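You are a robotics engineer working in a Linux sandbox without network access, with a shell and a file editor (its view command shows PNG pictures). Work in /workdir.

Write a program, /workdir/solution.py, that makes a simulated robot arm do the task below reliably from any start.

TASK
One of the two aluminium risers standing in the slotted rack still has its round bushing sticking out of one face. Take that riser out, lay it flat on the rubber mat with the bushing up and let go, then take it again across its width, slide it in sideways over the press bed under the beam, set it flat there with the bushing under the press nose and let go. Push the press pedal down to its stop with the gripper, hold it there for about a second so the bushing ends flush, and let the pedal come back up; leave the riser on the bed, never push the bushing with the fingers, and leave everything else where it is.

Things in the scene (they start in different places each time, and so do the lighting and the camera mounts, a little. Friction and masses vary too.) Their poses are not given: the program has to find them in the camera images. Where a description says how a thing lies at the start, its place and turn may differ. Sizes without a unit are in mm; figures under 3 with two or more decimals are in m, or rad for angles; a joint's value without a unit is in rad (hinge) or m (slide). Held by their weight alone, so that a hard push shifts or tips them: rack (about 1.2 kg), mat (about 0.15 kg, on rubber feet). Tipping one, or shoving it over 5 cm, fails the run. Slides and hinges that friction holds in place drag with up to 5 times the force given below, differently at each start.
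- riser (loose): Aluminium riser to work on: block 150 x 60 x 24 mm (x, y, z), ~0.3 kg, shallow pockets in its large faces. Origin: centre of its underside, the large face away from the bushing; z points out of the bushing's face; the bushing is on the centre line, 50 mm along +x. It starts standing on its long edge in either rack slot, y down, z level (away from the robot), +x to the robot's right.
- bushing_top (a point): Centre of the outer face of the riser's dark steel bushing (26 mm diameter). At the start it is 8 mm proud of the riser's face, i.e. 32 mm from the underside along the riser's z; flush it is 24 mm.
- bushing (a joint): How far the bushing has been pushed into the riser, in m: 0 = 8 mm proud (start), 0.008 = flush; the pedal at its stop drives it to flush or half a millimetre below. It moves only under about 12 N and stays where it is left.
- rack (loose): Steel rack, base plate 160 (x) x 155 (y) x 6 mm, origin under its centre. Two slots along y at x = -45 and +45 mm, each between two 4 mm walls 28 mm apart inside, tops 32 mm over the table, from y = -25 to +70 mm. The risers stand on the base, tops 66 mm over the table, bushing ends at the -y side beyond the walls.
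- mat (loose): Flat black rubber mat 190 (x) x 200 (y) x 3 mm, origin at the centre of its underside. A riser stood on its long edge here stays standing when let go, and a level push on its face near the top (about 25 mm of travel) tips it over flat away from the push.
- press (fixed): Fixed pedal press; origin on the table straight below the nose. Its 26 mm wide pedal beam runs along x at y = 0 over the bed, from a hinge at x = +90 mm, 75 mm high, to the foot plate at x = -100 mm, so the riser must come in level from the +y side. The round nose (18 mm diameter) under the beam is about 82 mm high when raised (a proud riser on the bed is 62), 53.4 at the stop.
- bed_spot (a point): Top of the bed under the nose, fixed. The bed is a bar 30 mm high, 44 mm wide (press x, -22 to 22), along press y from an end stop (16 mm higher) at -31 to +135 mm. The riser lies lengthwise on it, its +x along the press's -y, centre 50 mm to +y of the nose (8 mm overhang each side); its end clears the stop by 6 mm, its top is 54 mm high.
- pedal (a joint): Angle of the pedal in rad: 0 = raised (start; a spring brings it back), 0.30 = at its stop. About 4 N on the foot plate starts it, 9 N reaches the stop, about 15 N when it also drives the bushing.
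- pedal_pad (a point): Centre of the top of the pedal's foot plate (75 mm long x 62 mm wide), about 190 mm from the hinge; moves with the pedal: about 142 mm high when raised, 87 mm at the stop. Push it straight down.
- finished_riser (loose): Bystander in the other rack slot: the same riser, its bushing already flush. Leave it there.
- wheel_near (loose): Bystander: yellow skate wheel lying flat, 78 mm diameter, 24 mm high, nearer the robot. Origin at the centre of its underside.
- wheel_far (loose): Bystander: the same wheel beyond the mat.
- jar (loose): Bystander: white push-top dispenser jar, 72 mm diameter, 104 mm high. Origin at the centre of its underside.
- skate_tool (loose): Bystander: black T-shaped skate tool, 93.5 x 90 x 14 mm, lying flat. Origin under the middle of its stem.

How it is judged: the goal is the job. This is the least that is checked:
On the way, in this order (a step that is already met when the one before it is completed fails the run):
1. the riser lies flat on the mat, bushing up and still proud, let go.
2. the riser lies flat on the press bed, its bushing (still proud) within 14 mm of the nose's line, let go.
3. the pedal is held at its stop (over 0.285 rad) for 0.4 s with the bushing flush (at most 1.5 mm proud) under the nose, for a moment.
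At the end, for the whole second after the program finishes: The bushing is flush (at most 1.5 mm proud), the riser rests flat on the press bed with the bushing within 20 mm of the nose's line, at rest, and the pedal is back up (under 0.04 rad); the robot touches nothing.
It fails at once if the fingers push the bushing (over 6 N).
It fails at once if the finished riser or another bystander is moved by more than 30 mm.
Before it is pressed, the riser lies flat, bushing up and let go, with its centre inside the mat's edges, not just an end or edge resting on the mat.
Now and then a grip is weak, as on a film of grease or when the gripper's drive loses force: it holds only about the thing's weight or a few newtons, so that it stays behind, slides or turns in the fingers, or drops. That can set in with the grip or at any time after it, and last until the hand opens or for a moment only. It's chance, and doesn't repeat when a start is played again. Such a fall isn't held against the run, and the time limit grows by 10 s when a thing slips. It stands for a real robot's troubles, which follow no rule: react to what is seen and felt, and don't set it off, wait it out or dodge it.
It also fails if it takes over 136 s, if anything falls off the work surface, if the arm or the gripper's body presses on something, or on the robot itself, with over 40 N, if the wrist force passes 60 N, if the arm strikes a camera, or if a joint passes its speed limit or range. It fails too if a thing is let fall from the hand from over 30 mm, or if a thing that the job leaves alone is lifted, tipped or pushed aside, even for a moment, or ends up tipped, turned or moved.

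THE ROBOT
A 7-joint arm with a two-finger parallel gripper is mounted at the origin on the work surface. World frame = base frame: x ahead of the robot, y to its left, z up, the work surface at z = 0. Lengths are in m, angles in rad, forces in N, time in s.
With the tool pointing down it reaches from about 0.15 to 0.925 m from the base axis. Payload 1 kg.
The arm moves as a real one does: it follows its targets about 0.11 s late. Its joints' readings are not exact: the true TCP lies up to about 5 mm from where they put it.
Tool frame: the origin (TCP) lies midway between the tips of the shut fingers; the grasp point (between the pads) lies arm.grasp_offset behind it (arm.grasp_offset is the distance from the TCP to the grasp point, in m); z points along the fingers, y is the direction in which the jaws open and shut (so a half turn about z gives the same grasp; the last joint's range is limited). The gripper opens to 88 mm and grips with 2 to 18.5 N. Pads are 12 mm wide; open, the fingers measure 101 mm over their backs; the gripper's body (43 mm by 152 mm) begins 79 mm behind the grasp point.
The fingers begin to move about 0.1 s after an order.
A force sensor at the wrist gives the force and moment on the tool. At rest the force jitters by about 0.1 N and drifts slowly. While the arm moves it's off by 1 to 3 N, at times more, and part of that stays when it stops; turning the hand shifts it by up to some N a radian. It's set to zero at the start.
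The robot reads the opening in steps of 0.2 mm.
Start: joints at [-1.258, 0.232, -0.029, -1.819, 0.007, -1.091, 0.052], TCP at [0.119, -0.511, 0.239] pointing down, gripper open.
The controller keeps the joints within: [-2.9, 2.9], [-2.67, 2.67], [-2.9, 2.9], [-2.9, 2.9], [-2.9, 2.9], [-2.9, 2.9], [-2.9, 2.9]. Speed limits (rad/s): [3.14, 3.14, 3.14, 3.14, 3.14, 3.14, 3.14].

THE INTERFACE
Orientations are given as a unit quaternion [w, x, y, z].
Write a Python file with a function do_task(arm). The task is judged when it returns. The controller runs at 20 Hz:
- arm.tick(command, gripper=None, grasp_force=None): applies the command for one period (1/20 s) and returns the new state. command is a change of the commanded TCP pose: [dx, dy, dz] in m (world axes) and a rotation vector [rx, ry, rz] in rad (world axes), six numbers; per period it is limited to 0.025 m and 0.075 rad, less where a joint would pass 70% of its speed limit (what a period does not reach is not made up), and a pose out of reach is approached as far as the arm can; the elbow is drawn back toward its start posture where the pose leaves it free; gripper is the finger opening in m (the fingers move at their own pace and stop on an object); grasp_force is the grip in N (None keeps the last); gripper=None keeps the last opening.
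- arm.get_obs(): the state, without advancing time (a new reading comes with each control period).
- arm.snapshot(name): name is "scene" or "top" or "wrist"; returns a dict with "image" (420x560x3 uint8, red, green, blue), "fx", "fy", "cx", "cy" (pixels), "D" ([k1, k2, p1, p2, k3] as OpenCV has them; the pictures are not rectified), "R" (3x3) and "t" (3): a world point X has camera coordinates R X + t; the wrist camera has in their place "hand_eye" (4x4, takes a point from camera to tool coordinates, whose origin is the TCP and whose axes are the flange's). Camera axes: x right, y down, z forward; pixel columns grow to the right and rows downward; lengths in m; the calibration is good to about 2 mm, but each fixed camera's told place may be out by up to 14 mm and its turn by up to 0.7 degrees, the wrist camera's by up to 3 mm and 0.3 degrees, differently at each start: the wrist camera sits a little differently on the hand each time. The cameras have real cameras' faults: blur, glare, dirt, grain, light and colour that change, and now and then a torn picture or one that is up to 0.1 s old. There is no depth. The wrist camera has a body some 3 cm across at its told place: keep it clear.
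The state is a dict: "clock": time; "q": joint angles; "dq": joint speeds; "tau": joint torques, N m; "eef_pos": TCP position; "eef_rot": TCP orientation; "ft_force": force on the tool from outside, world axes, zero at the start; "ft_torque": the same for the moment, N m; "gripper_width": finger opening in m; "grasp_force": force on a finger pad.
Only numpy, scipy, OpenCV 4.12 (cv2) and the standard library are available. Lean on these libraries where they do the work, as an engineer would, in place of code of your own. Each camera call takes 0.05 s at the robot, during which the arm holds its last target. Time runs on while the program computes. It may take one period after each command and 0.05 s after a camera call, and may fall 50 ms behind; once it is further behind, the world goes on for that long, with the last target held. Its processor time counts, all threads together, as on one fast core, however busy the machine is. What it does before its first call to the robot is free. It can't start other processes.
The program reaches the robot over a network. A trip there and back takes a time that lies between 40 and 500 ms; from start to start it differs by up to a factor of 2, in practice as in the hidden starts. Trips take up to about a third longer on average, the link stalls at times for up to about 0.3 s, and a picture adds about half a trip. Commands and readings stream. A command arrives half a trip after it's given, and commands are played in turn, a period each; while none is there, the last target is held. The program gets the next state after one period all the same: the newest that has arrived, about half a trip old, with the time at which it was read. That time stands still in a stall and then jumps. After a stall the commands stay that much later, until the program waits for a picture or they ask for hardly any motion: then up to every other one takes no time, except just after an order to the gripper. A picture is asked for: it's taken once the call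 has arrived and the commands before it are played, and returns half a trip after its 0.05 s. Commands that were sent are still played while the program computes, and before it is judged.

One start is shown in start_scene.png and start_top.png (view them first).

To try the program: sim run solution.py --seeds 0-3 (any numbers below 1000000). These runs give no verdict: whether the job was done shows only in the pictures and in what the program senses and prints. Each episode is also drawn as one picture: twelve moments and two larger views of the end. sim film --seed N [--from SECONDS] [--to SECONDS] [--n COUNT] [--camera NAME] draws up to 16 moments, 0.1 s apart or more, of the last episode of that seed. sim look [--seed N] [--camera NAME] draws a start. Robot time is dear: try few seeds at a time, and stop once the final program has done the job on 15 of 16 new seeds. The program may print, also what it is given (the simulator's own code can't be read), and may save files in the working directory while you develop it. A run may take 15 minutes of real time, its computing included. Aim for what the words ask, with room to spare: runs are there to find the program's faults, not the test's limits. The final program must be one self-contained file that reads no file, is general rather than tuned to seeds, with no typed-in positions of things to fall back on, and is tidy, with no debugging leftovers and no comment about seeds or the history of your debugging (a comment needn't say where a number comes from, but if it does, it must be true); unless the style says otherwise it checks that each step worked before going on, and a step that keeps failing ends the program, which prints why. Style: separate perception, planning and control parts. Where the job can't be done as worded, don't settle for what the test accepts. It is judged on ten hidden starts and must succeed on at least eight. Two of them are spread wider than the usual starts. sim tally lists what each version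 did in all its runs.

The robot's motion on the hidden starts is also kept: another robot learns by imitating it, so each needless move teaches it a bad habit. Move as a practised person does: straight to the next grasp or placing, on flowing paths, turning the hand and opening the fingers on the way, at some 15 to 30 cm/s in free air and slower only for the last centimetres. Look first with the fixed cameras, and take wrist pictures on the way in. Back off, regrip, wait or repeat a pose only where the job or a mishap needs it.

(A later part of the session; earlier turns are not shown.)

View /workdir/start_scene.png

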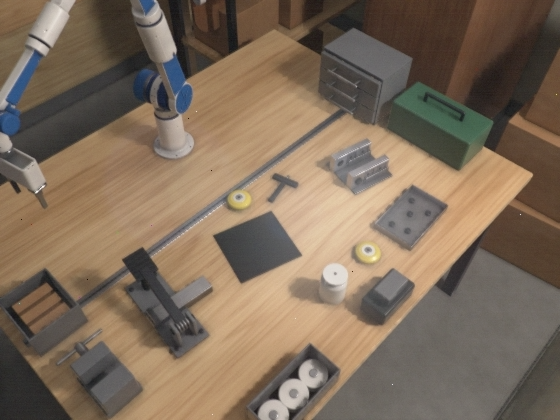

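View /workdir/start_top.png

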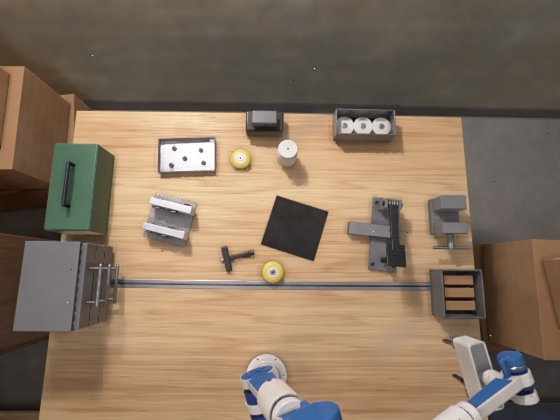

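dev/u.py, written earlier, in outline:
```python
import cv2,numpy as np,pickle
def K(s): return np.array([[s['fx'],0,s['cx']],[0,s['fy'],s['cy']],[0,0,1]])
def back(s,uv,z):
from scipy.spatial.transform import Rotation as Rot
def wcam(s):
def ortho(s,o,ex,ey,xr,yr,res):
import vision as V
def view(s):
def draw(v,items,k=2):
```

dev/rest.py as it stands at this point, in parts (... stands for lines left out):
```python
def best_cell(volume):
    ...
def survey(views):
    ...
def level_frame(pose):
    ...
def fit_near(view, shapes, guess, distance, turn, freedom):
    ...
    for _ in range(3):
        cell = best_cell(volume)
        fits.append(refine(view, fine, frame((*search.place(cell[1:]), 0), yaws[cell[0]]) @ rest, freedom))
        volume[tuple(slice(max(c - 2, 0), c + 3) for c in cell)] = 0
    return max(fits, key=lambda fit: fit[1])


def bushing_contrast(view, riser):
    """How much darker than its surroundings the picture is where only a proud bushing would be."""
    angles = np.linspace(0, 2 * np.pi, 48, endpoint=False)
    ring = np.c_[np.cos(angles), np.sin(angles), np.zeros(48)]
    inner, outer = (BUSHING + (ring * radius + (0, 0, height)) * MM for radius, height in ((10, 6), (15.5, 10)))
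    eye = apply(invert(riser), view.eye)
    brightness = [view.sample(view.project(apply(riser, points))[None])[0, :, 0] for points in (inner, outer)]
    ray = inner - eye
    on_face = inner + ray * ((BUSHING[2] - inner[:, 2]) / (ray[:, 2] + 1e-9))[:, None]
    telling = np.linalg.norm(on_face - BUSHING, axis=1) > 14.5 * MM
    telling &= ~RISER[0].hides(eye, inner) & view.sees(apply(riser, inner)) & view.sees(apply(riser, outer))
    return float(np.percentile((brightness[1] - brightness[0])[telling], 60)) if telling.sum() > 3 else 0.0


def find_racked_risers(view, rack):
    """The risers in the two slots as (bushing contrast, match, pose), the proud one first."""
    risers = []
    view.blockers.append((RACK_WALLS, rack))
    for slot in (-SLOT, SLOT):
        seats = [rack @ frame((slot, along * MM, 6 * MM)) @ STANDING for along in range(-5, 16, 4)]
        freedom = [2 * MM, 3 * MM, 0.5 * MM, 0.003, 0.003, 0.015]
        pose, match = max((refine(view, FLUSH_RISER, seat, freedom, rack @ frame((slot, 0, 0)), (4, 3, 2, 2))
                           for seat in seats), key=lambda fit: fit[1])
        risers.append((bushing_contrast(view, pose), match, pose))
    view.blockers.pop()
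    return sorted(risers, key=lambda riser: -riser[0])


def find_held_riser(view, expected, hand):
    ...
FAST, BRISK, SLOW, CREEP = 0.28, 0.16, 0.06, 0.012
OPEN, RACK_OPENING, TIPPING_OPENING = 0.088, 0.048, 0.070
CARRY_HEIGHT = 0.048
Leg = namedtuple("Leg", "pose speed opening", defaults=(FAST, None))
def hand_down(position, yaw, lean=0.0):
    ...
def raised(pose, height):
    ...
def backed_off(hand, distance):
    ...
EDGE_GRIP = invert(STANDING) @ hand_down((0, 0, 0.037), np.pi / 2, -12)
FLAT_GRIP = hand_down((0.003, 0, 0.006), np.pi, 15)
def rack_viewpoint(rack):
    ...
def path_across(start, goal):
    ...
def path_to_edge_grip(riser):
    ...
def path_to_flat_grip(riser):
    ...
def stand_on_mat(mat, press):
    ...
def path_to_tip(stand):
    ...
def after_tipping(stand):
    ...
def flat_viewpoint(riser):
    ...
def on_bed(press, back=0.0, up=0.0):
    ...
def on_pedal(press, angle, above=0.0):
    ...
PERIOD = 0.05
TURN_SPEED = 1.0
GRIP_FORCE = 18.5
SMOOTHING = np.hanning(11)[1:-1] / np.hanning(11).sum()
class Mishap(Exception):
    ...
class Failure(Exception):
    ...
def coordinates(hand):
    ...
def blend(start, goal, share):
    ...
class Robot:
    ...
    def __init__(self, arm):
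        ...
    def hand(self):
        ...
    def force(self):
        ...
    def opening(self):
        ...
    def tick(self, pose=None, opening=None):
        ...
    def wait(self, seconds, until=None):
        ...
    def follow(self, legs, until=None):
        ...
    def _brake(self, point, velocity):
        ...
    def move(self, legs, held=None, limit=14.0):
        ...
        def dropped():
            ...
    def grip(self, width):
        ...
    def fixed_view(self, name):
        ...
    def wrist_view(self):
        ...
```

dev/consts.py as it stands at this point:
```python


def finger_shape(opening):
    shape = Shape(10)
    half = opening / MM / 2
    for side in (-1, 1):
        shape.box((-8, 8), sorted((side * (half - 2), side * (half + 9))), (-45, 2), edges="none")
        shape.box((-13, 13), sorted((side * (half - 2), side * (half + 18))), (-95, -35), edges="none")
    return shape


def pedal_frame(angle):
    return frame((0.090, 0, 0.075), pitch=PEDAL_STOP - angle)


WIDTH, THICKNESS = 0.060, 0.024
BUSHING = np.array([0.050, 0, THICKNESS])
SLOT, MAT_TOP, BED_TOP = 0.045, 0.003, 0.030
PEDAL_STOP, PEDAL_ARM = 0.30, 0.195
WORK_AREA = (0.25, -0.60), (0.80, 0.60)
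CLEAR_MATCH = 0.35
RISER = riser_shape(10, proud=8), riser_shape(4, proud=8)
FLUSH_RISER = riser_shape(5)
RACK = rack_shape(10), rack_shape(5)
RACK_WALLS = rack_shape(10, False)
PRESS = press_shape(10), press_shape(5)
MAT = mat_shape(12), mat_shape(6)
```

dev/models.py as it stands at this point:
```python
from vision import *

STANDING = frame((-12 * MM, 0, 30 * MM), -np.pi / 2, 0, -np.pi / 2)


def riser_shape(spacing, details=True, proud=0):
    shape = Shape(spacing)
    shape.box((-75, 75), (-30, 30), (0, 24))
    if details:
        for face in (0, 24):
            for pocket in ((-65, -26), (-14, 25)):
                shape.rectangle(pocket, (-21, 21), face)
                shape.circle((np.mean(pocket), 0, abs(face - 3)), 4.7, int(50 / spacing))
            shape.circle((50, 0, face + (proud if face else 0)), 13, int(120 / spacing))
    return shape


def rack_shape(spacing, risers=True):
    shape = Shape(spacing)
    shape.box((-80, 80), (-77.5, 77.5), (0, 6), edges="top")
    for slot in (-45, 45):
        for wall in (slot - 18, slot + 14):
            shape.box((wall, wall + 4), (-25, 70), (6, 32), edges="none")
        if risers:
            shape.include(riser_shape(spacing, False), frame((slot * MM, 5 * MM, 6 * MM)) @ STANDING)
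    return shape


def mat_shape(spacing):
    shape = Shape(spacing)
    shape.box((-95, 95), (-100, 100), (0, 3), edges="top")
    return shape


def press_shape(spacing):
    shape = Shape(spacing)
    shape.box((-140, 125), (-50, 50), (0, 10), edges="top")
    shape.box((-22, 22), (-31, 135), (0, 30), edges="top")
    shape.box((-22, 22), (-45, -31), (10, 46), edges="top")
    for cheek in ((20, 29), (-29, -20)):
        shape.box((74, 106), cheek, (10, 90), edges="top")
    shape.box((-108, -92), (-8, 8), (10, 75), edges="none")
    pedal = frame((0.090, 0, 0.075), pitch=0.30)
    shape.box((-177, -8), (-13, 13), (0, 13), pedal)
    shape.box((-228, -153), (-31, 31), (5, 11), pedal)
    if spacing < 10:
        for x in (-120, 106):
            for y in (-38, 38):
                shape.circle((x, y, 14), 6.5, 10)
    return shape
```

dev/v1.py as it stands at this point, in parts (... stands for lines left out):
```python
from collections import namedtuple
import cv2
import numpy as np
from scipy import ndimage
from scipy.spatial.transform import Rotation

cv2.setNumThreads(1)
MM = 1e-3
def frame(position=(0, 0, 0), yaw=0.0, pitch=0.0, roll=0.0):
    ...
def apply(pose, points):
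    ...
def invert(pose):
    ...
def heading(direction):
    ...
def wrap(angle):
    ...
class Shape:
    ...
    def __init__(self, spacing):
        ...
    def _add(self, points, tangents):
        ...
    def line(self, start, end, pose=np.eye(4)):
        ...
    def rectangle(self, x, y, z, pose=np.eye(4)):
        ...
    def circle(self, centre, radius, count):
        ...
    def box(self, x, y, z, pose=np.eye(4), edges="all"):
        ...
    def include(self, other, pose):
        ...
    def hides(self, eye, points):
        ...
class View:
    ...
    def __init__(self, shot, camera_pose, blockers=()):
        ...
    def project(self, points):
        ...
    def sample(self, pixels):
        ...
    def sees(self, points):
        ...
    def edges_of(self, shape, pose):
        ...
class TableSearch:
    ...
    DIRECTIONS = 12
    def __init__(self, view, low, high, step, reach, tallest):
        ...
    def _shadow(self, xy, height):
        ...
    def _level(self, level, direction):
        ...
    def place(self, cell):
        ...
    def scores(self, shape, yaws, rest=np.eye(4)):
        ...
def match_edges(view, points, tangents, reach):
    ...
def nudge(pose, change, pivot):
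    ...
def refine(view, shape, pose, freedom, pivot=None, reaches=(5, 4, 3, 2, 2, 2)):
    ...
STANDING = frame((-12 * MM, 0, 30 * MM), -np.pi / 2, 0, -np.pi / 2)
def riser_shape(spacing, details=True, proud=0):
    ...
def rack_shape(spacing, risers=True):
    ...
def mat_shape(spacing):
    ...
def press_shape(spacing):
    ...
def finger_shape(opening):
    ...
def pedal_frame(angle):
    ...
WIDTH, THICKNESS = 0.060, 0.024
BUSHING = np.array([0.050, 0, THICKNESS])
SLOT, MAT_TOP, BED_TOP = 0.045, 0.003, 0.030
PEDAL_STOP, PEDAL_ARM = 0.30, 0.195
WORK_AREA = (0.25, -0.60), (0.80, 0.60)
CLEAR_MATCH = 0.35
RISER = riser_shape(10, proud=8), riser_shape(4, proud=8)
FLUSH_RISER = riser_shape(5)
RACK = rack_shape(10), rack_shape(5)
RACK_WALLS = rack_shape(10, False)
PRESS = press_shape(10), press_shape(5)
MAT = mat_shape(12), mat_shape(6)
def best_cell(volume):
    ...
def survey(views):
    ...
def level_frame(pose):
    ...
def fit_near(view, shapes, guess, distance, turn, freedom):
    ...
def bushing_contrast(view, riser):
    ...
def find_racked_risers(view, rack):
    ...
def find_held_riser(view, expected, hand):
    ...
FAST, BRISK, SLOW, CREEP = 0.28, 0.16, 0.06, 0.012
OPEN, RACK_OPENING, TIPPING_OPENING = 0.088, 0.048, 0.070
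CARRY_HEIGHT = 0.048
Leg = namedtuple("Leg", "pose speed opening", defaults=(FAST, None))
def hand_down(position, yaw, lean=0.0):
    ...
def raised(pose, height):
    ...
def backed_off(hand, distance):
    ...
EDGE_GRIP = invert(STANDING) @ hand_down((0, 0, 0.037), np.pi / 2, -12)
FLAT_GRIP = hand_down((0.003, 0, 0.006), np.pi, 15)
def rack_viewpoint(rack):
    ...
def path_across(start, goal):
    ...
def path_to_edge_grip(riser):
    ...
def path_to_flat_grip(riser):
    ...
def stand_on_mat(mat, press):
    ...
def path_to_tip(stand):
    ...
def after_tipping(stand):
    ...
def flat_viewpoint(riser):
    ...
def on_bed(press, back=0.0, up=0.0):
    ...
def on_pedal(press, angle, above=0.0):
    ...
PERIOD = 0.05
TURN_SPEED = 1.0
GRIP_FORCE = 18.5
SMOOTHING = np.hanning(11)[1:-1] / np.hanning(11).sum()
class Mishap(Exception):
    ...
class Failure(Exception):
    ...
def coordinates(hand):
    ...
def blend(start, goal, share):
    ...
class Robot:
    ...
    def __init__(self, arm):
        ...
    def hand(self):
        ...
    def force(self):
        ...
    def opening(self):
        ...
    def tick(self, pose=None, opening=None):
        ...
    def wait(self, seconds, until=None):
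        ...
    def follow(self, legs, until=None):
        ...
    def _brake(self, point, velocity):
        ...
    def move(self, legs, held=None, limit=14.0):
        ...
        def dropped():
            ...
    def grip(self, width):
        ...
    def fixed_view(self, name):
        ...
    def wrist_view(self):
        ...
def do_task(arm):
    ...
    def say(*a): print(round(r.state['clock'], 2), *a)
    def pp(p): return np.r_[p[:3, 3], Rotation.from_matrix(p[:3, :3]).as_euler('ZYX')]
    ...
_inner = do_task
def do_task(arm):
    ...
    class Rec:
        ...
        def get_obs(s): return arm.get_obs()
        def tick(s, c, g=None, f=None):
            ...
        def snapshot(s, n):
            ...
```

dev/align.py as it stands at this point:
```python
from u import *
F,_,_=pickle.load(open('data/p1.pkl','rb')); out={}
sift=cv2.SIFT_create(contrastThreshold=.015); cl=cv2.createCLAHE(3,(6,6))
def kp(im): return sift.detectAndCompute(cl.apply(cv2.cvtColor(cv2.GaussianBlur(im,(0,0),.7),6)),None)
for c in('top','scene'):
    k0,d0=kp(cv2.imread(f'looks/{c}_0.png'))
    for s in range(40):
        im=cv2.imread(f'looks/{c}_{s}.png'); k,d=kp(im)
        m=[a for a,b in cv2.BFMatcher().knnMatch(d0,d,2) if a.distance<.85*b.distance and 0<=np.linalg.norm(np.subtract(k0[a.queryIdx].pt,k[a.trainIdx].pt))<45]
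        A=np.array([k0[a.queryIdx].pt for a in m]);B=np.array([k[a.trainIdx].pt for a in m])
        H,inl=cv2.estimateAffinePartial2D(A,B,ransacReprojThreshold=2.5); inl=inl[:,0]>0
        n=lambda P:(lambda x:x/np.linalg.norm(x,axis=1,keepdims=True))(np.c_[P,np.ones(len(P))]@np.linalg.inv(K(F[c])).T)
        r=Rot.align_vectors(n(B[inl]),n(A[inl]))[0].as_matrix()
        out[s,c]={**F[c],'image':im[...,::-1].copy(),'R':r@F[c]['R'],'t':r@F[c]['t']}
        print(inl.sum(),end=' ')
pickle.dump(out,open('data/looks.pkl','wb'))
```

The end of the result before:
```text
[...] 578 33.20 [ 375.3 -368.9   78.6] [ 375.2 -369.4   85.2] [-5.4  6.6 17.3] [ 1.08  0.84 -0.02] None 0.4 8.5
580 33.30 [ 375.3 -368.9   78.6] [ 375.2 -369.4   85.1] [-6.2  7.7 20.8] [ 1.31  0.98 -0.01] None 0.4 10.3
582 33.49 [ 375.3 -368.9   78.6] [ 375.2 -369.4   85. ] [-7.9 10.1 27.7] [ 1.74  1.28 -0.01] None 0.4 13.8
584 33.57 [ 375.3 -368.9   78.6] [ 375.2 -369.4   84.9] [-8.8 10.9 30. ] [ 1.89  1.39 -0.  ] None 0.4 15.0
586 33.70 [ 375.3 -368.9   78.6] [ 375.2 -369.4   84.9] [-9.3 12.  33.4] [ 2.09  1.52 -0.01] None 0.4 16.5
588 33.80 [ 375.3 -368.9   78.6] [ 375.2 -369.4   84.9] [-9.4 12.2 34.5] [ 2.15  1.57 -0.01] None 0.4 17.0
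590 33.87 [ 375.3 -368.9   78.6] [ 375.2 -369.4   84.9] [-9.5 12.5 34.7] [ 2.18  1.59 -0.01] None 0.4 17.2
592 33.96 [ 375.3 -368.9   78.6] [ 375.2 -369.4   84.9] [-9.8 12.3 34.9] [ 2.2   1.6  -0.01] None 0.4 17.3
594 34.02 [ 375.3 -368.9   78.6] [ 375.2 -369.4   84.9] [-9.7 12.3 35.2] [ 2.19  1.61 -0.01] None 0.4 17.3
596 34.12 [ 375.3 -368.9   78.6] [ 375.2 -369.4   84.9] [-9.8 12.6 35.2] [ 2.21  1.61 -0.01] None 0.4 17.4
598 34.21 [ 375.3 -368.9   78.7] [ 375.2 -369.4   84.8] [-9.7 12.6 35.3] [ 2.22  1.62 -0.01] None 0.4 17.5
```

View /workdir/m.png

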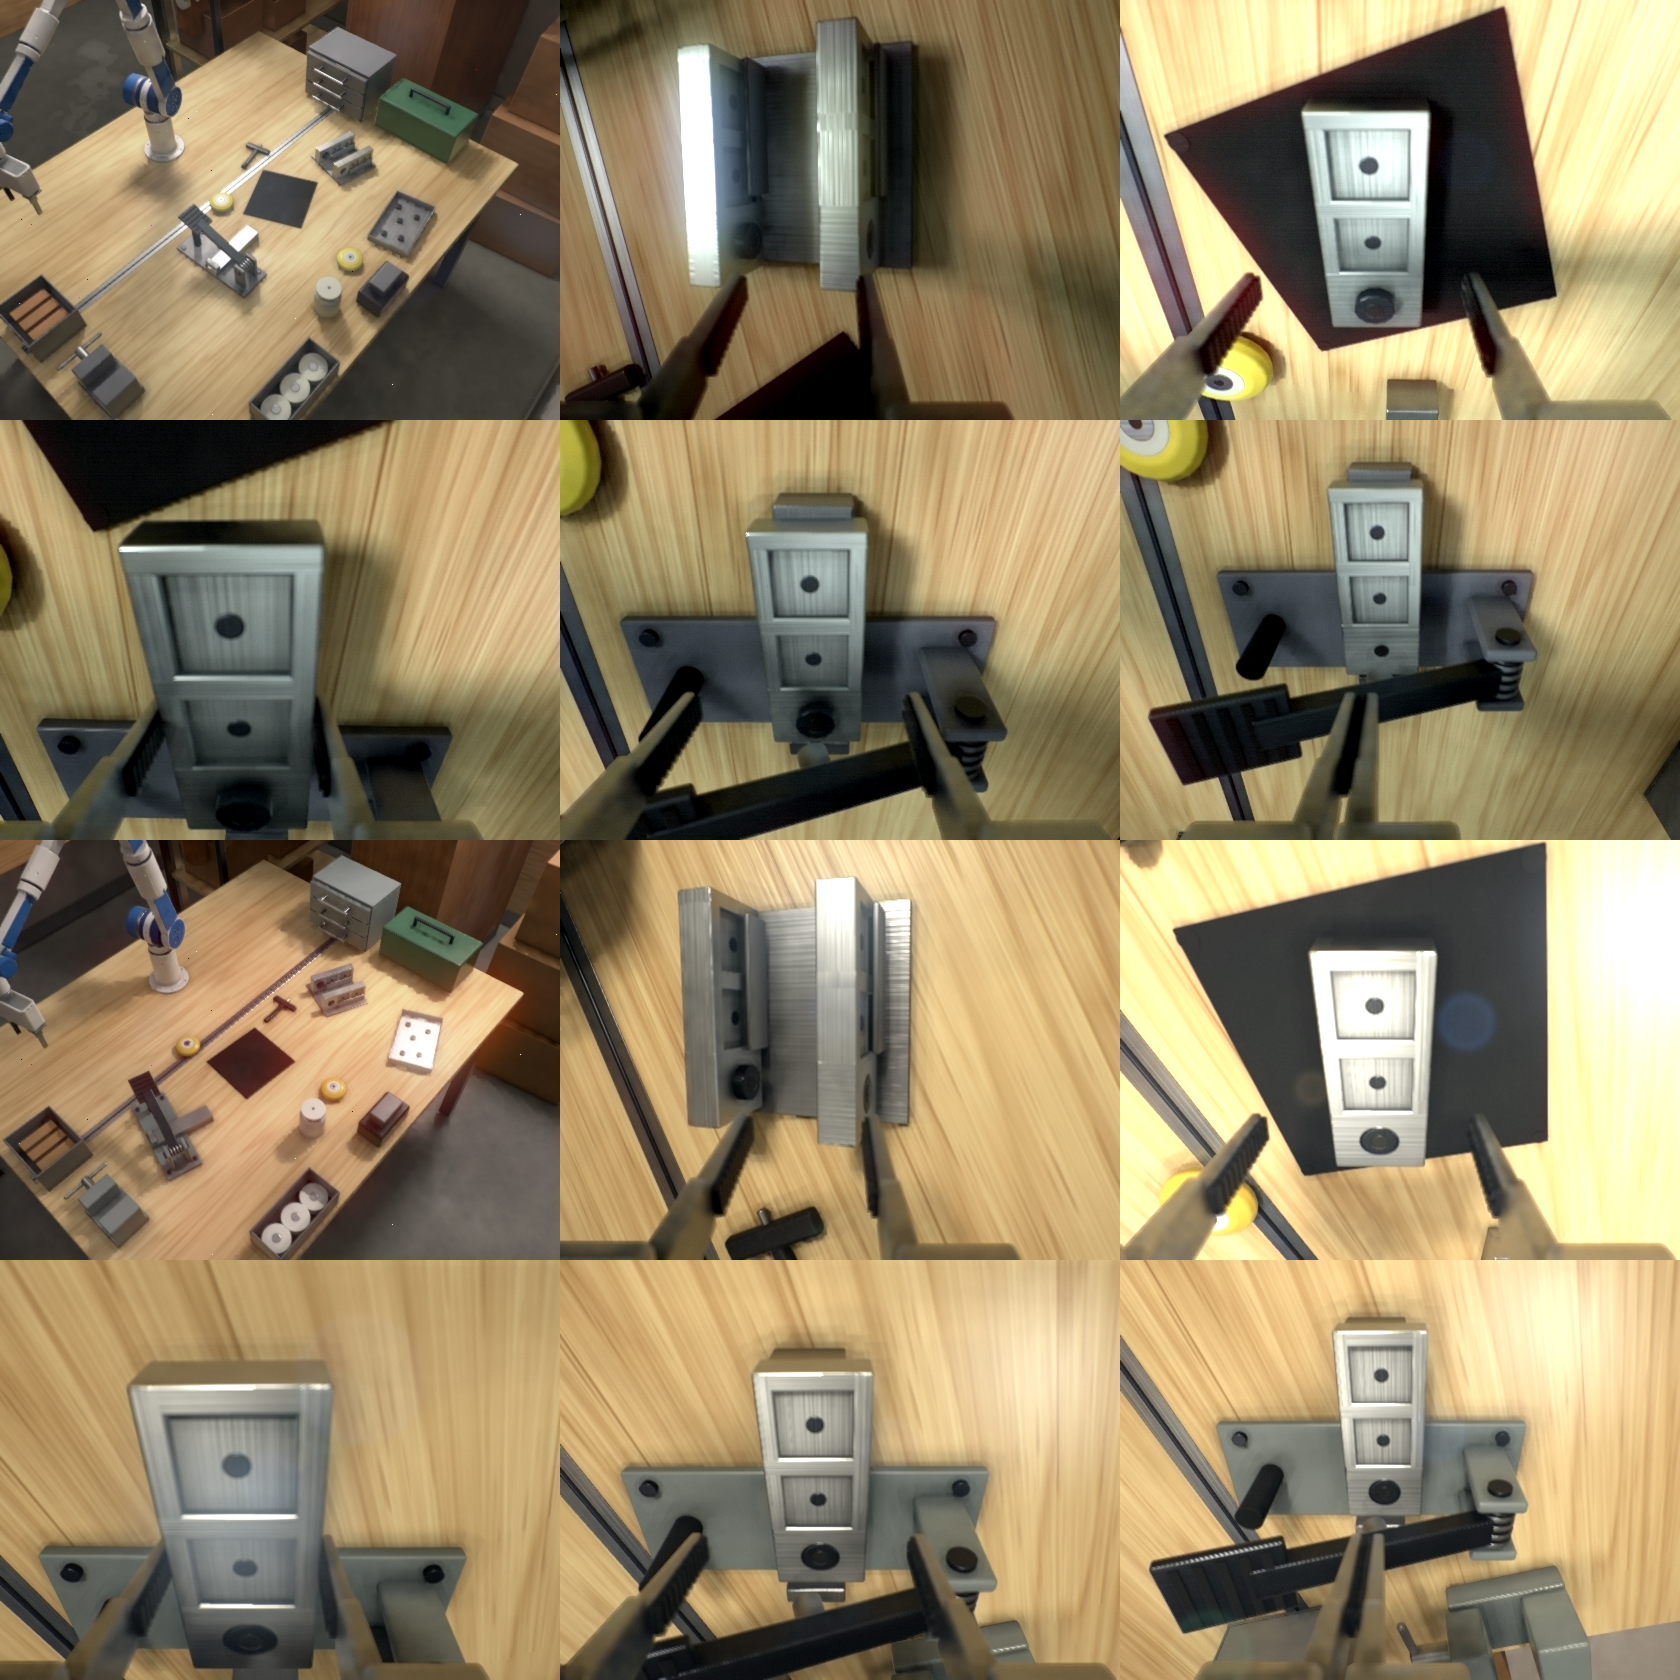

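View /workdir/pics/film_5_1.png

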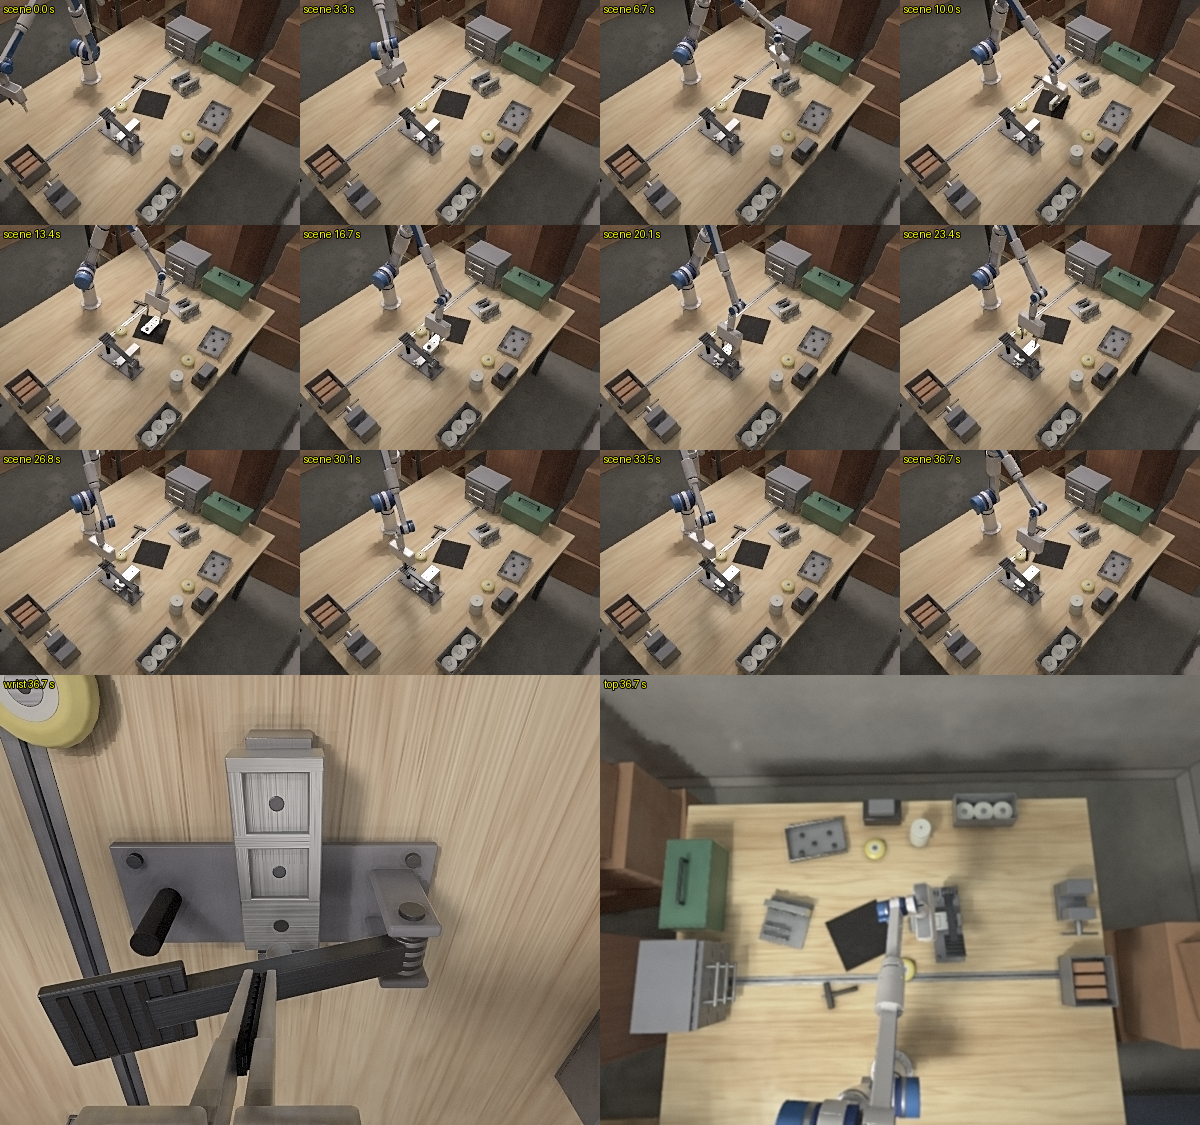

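```bash
cd /workdir; python3 - <<'E'
s=open('dev/rest.py').read()
a=s.index("def bushing_contrast"); b=s.index("def find_racked")
s=s[:a]+'''def proudness(view, riser):
    """Evidence that the bushing is proud (positive) or flush (negative).

    Seen at a slant, a proud bushing hides a crescent of the face beside its hole. The crescent is
    then as dark as the hole; otherwise it is as bright as the face around it.
    """
    x, y = np.meshgrid(np.arange(-23, 23.1), np.arange(-28, 28.1))
    spots = np.c_[x.ravel(), y.ravel()] * MM
    points = apply(riser, BUSHING + np.c_[spots, np.zeros(len(spots))])
    eye = apply(invert(riser), view.eye) - BUSHING
    if eye[2] < 0.02:
        return 0.0
    brightness = view.sample(view.project(points)[None])[0, :, 0]
    seen = view.sees(points)
    rise = (eye[:2] - spots) * PROUD / eye[2]
    share = np.clip(-(spots * rise).sum(1) / ((rise * rise).sum(1) + 1e-12), 0, 1)
    from_hole, from_proud = np.linalg.norm(spots, axis=1), np.linalg.norm(spots + share[:, None] * rise, axis=1)
    hole = seen & (from_hole < 11 * MM)
    crescent = seen & (from_hole > 15 * MM) & (from_proud < 11.5 * MM)
    if min(hole.sum(), crescent.sum()) < 10:
        return 0.0
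    beside = np.linalg.norm(spots - spots[crescent].mean(0), axis=1) < 22 * MM
    face = seen & beside & (from_proud > 15.5 * MM)
    if face.sum() < 10:
        return 0.0
    hole, crescent, face = (np.median(brightness[part]) for part in (hole, crescent, face))
    return float(face + hole - 2 * crescent)


'''+s[b:]
s=s.replace("bushing_contrast(","proudness(").replace("range(-5, 16, 4)","range(-12, 13, 4)")
open('dev/rest.py','w').write(s)
s=open('dev/consts.py').read().replace("WIDTH, THICKNESS = 0.060, 0.024","WIDTH, THICKNESS, PROUD = 0.060, 0.024, 0.008"); open('dev/consts.py','w').write(s)
s=open('dev/models.py').read().replace("5 * MM, 6 * MM","0, 6 * MM").replace('(-50, 50), (0, 10), edges="top"','(-50, 50), (0, 10)').replace('(-31, 135), (0, 30), edges="top"','(-31, 135), (0, 30)').replace('(-77.5, 77.5), (0, 6), edges="top"','(-77.5, 77.5), (0, 6)'); open('dev/models.py','w').write(s)
s=open('dev/vision.py').read().replace("+ 25)","+ 15)"); open('dev/vision.py','w').write(s)
E
(echo "from collections import namedtuple"; cat dev/vision.py; tail -n +2 dev/models.py; cat dev/consts.py dev/rest.py) > dev/lib.py
cat > dev/t3.py <<'E'
from u import *
from lib import *
import glob
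def pp(p): return np.r_[p[:3, 3], Rotation.from_matrix(p[:3, :3]).as_euler('ZYX')]
def hand(s):
    o=s['obs']; h=frame(o['eef_pos']); h[:3,:3]=Rotation.from_quat(np.roll(o['eef_rot'],-1)).as_matrix(); return h
def wv(s): return View(s,hand(s)@s['hand_eye'],[(finger_shape(s['obs']['gripper_width']),hand(s))])
FR=[.005, .005, .004, .004, .004, .04]; I=[]
F,D,_=pickle.load(open('data/p1.pkl','rb'))
for i in (8,9,10):
    v=wv(D[i]); rk,q=fit_near(v,RACK,frame((.507,.435,0),.05),.04,.15,FR); print(q,[(round(a,2),round(b,2),pp(invert(rk)@c)[:2]) for a,b,c in find_racked_risers(v,rk)])
for f in sorted(glob.glob('data/run_*.pkl')):
    log,sh=pickle.load(open(f,'rb')); L,sc=survey([view(s) for s in sh[:2]])
    v=wv(sh[2]); rk,q=fit_near(v,RACK,L['rack'],.04,.15,FR); rs=find_racked_risers(v,rk); print(f,q,[(round(a,2),round(b,2),pp(invert(rk)@c)[:2]) for a,b,c in rs])
    if len(sh)<6: continue
    I.append(draw(v,[(RACK_WALLS,rk)]+[(FLUSH_RISER,r[2]) for r in rs])[:,:900])
    v=wv(sh[3]); r,q=fit_near(v,RISER,hand(sh[3])@frame((0,0,.07))@invert(FLAT_GRIP),.03,.2,FR); print(' flat',pp(r),q,proudness(v,r))
    v=wv(sh[4]); h=hand(sh[4]); held,q=find_held_riser(v,h@invert(FLAT_GRIP),h); print(' held',pp(FLAT_GRIP@invert(h)@held),q); v.blockers.append((RISER[0],held))
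    p,q=fit_near(v,PRESS,L['press'],.035,.15,FR); print(' press',pp(p),q); I.append(draw(v,[(PRESS[1],p),(RISER[1],held)])[:,:900])
    for s in sh[5:]:
        v=wv(s); v.blockers.append((RISER[0],on_bed(p))); p2,q=fit_near(v,PRESS,p,.01,.05,FR); v.blockers[-1]=(PRESS[0],p2); r,q2=fit_near(v,RISER,on_bed(p2),.02,.1,FR); print(' ',pp(p2),q,apply(invert(p2)@r,BUSHING),q2,proudness(v,r))
        v.blockers[-1]=(RISER[0],r)
        if s is sh[5]: I.append(draw(v,[(PRESS[1],p2),(RISER[1],r)])[:,:900])
cv2.imwrite('m.png',tile([I[i] for i in (1,4,2,5)],2))
E
python3 dev/t3.py
```

View /workdir/m.png

```text
0.41225559327129097 [(-0.03, 0.52, array([-0.0571, -0.    ])), (-0.09, 0.39, array([ 0.0332, -0.0018]))]
0.4191643855129047 [(0.23, 0.5, array([-0.057 ,  0.0073])), (-0.23, 0.41, array([0.0335, 0.0056]))]
0.30310287554621146 [(1.15, 0.29, array([-0.0571,  0.0074])), (0.0, 0.38, array([0.0332, 0.0063]))]
data/run_22135548.pkl 0.42080972203156336 [(0.77, 0.39, array([-0.0576, -0.0049])), (0.0, 0.42, array([ 0.0331, -0.0005]))]
data/run_22195694.pkl 0.4934575338850588 [(0.92, 0.45, array([-0.0571, -0.0041])), (-0.18, 0.48, array([ 0.0332, -0.0001]))]
 flat [ 0.4394  0.1093  0.0031 -1.4826  0.0004 -0.0009] 0.6377913238926691 0.6747217178344727
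 held [ 0.0002 -0.0025 -0.0015  0.004  -0.0093 -0.0044] 0.5053661930467424
 press [ 0.4876 -0.2024 -0.0019  0.0608  0.0001  0.0012] 0.5921122495423733
  [ 0.4872 -0.2006 -0.0027  0.0521  0.0017 -0.0007] 0.5063827234939362 [-0.0006  0.0032  0.054 ] 0.5495080487095714 1.2615981101989746
  [ 0.4869 -0.201  -0.0035  0.0557  0.0022  0.0003] 0.5682216666317549 [-0.0006  0.0035  0.0546] 0.5243526647915205 -0.03618049621582031
data/run_22195873.pkl 0.5197614173977498 [(0.39, 0.57, array([-0.057 ,  0.0033])), (-0.25, 0.42, array([ 0.0333, -0.0001]))]
 flat [ 0.4531 -0.0664  0.0019 -1.8681 -0.0013  0.    ] 0.5689157510028053 -0.7781276702880859
 held [ 0.0004 -0.0003 -0.002   0.0049 -0.0116 -0.001 ] 0.384662828832681
 press [ 0.4721 -0.4078 -0.0001 -0.309   0.      0.0006] 0.35978115075440825
  [ 0.4688 -0.4097 -0.0031 -0.2965 -0.0009 -0.003 ] 0.4447971621038351 [0.0057 0.0119 0.0541] 0.4850476309718614 -0.9137153625488281
  [ 0.4691 -0.4095 -0.0042 -0.2938  0.     -0.0014] 0.5183919420679393 [0.0053 0.0121 0.0536] 0.5227829303889648 -0.8239374160766602
```

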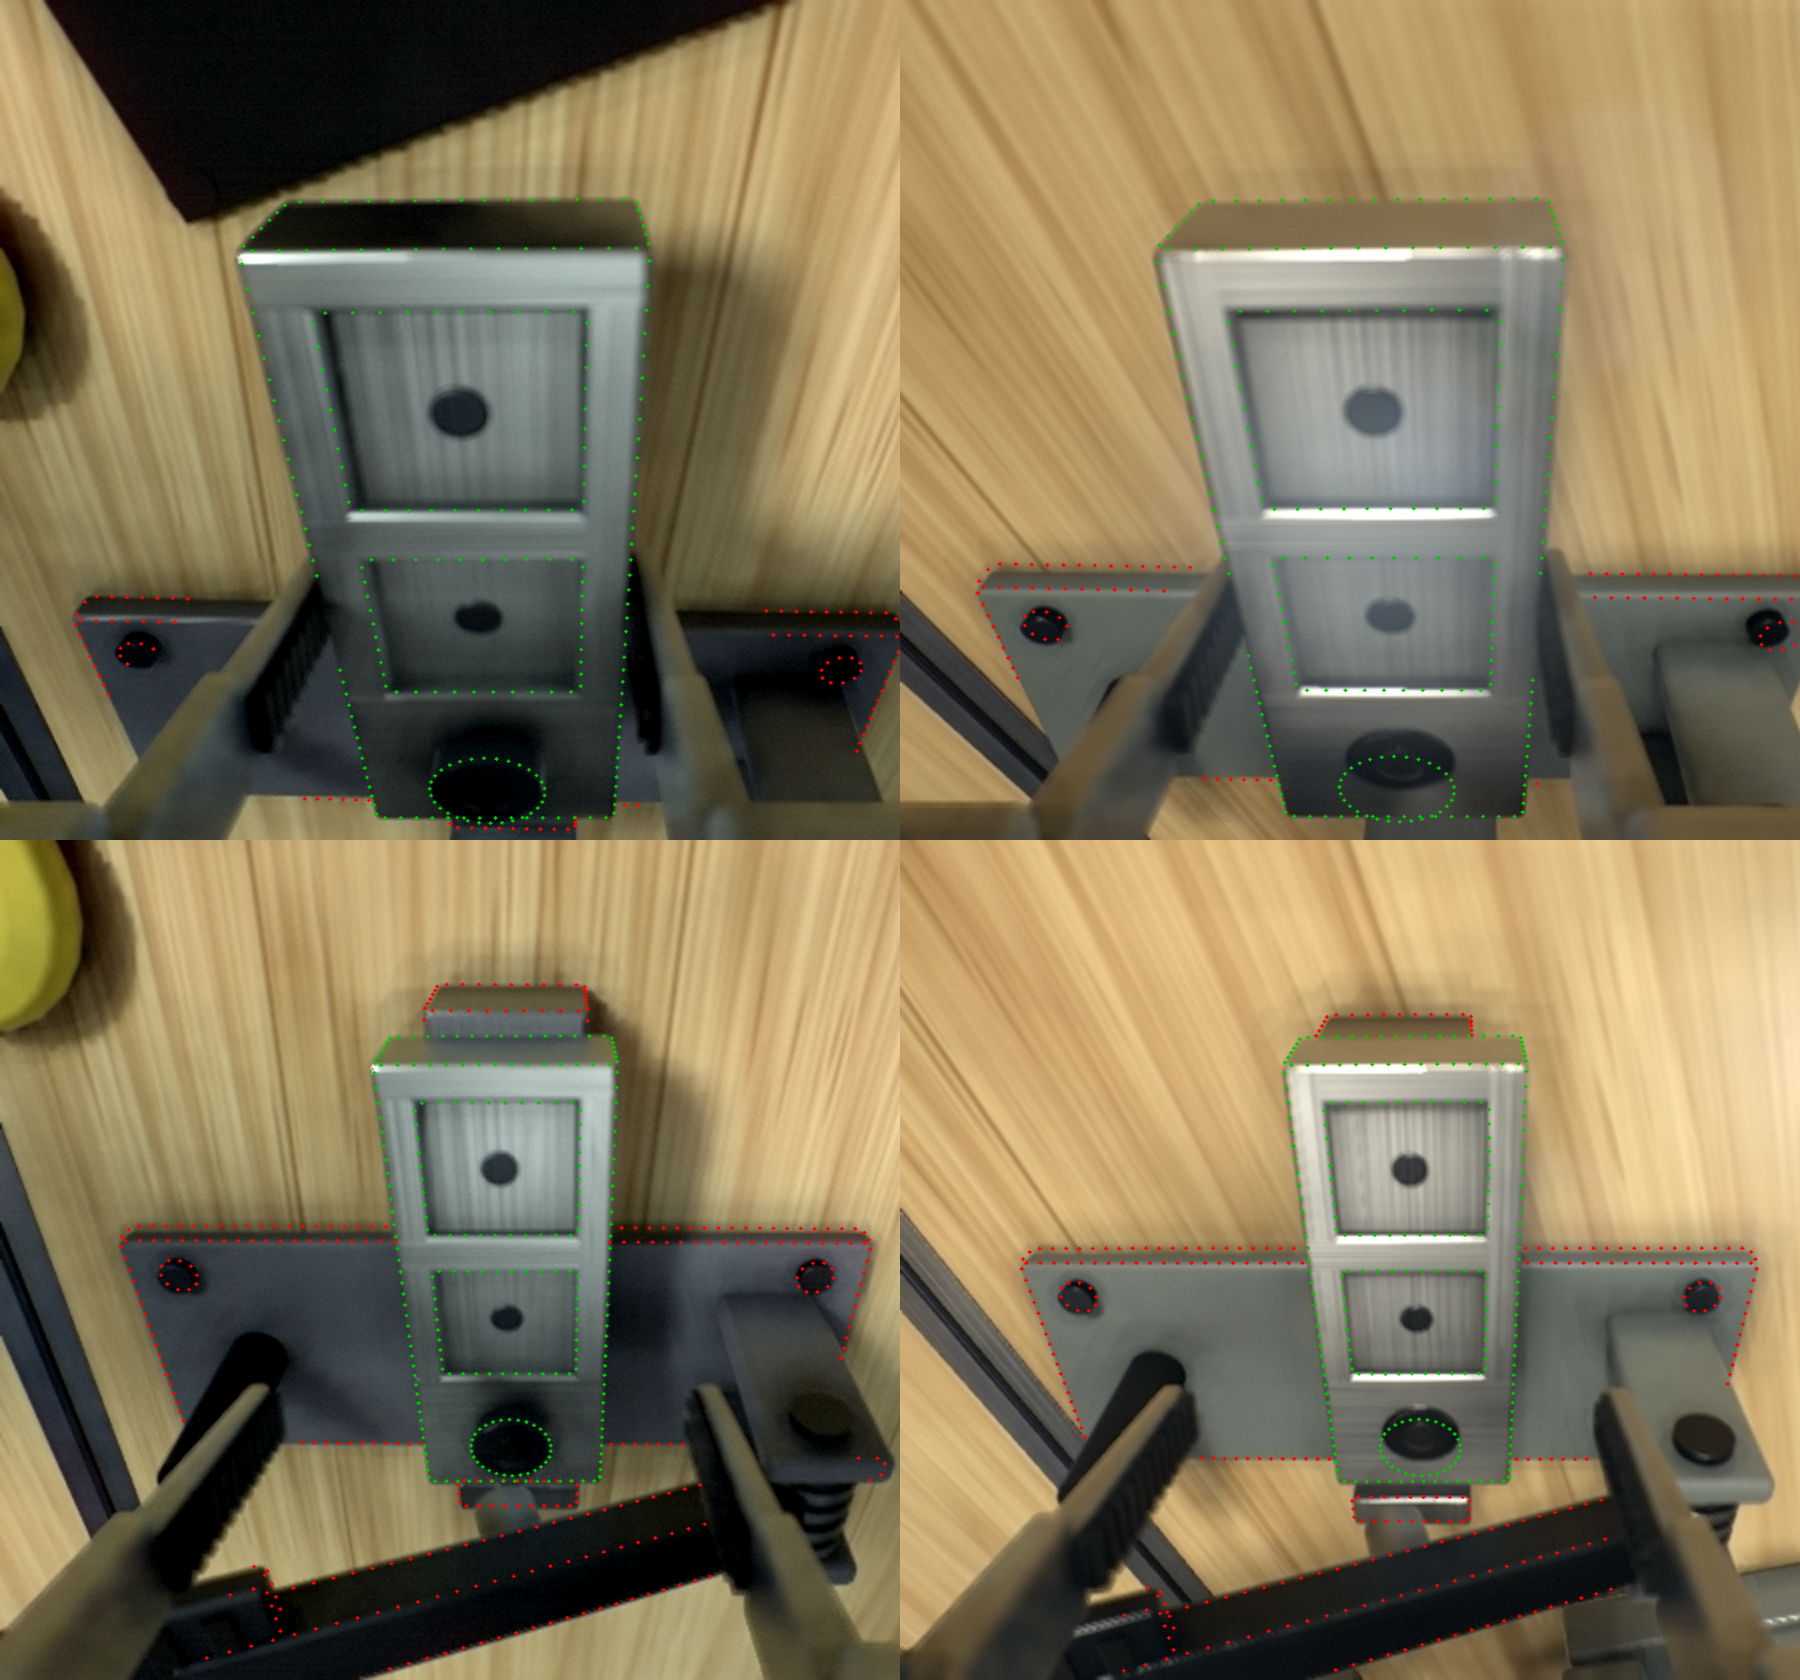

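```bash
cd /workdir; sed -n '1,/^FR=/p' dev/t3.py > dev/h.py; cat > dev/t4.py <<'E'
from h import *
F,D,_=pickle.load(open('data/p1.pkl','rb'))
C=[(wv(D[i]),frame((.507,.435,0),.05)) for i in (8,9)]
for f in sorted(glob.glob('data/run_*.pkl'))[1:]:
    log,sh=pickle.load(open(f,'rb')); C.append((wv(sh[2]),survey([view(s) for s in sh[:2]])[0]['rack']))
for v,g in C:
    rk,q=fit_near(v,RACK,g,.04,.15,FR); print(pp(rk),q); rs=find_racked_risers(v,rk); v.blockers.append((RACK_WALLS,rk))
    for slot in(-SLOT,SLOT):
        out=[]
        for a in range(-12,13,2):
            p,m=refine(v,FLUSH_RISER,rk@frame((slot,a*MM,.006))@STANDING,[2*MM,1*MM,.5*MM,.003,.003,.015],rk@frame((slot,0,0)),(4,3,2,2)); out.append('%.0f:%.2f/%.1f'%((invert(rk)@p)[1,3]*1e3,m,proudness(v,p)))
        print('  ',*out)
    im=draw(v,[(FLUSH_RISER,r[2]) for r in rs],3); I.append(im[:1000,:1100])
cv2.imwrite('m.png',cv2.resize(tile(I,2),None,fx=.8,fy=.8,interpolation=3))
E
python3 dev/t4.py
```

View /workdir/m.png

```text
[ 0.5057  0.4404 -0.0018  0.0571  0.0017  0.0001] 0.41225559327129097
   -12:0.29/-0.5 -10:0.30/-0.3 -8:0.28/-0.1 -6:0.29/-0.0 -4:0.30/0.1 -0:0.51/-0.0 -0:0.52/-0.0 0:0.51/-0.0 3:0.32/-0.0 6:0.31/-0.0 9:0.30/-0.2 10:0.34/-0.1 11:0.32/-0.0
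   -12:0.29/-0.0 -11:0.26/-0.1 -8:0.28/-0.2 -6:0.29/-0.2 -2:0.38/-0.1 -2:0.39/-0.1 -1:0.38/-0.1 1:0.29/-0.1 4:0.27/-0.2 6:0.26/-0.3 8:0.28/-0.1 10:0.27/0.0 12:0.27/0.1
[ 0.506   0.4329 -0.0012  0.0569  0.0025  0.0009] 0.4191643855129047
   -12:0.25/-0.1 -10:0.26/-0.0 -8:0.28/-0.5 -6:0.30/-0.9 -5:0.31/-0.8 -3:0.30/-0.5 0:0.28/-0.1 2:0.28/0.2 5:0.34/0.3 7:0.50/0.2 7:0.50/0.2 9:0.32/0.2 12:0.29/-0.0
   -12:0.22/0.1 -10:0.24/0.1 -8:0.25/0.1 -6:0.25/-0.1 -5:0.26/-0.1 -2:0.23/-0.2 0:0.25/-0.3 2:0.28/-0.2 5:0.40/-0.2 6:0.41/-0.2 6:0.39/-0.2 10:0.26/-0.1 12:0.26/-0.2
[ 0.495   0.3635 -0.0013 -0.2441  0.      0.0005] 0.4934575338850588
   -12:0.32/0.7 -10:0.33/0.8 -8:0.32/0.9 -5:0.43/0.9 -4:0.45/0.9 -4:0.43/0.9 -0:0.34/0.9 2:0.30/0.8 5:0.31/0.6 6:0.32/0.6 8:0.31/0.4 10:0.28/0.3 12:0.27/0.2
   -12:0.33/-0.1 -10:0.35/-0.1 -8:0.34/-0.1 -6:0.34/-0.2 -4:0.33/-0.2 -1:0.46/-0.2 -0:0.48/-0.2 1:0.46/-0.2 4:0.34/-0.1 7:0.34/-0.0 8:0.36/-0.0 10:0.37/0.1 12:0.36/0.2
[ 0.4774  0.3317 -0.0038 -0.4277  0.0008 -0.0005] 0.5197614173977498
   -12:0.40/-1.0 -10:0.38/-0.9 -8:0.40/-0.6 -6:0.41/-0.1 -5:0.38/-0.0 -2:0.38/0.2 0:0.38/0.3 3:0.57/0.4 3:0.57/0.4 4:0.55/0.4 8:0.37/0.3 10:0.34/0.2 13:0.36/-0.2
   -12:0.27/-0.3 -10:0.27/-0.3 -8:0.28/-0.3 -6:0.27/-0.3 -4:0.28/-0.3 -1:0.39/-0.3 -0:0.42/-0.2 1:0.39/-0.2 4:0.26/-0.2 6:0.27/-0.2 8:0.26/-0.2 10:0.28/-0.1 12:0.29/0.1
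```

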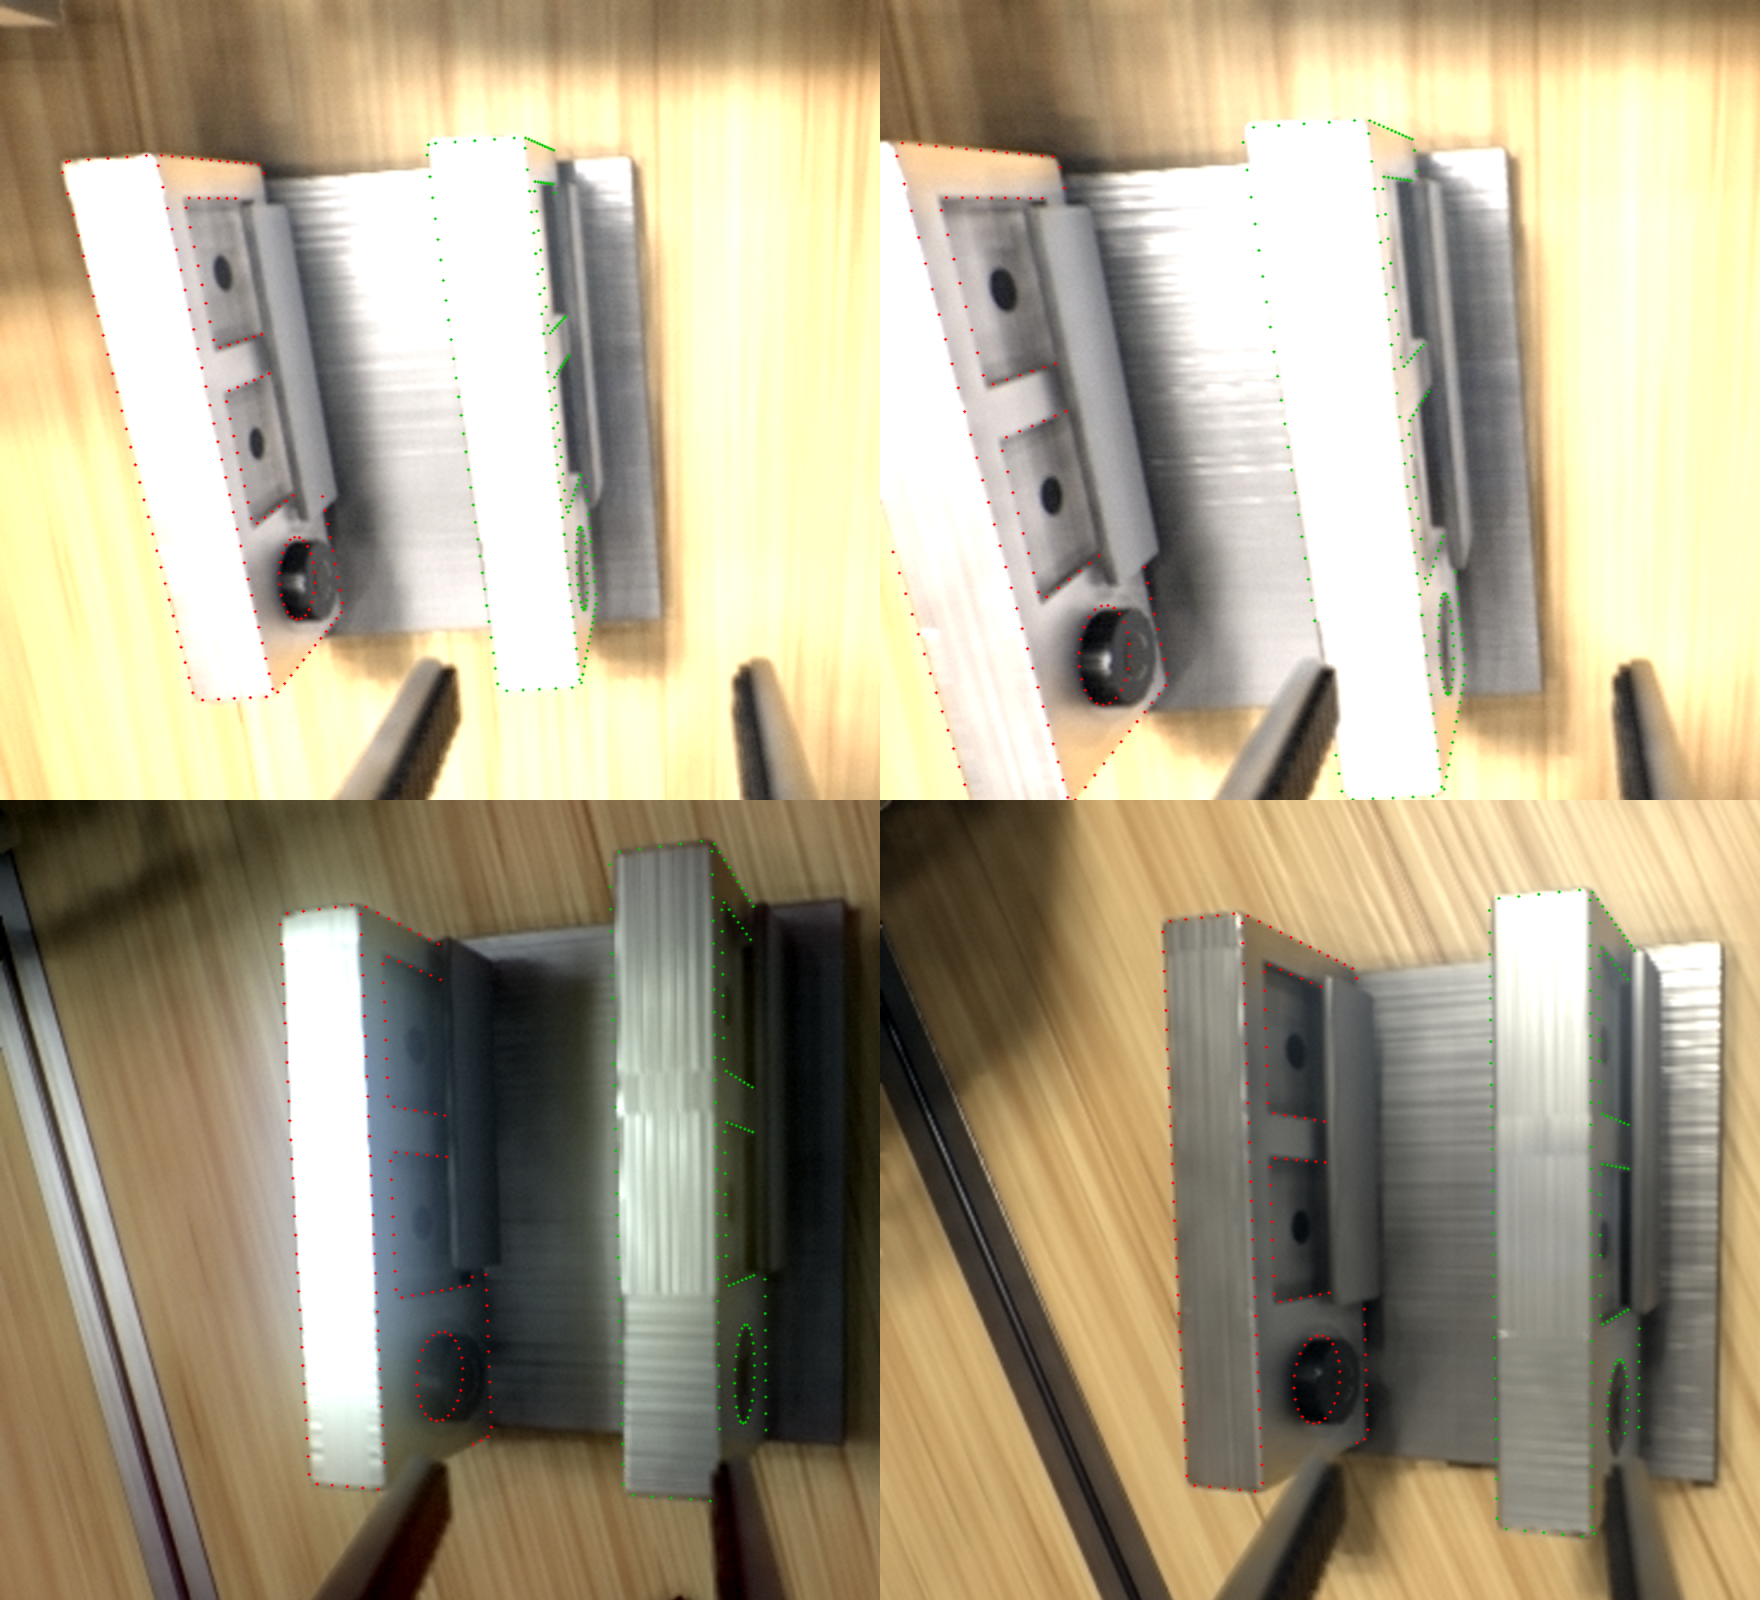

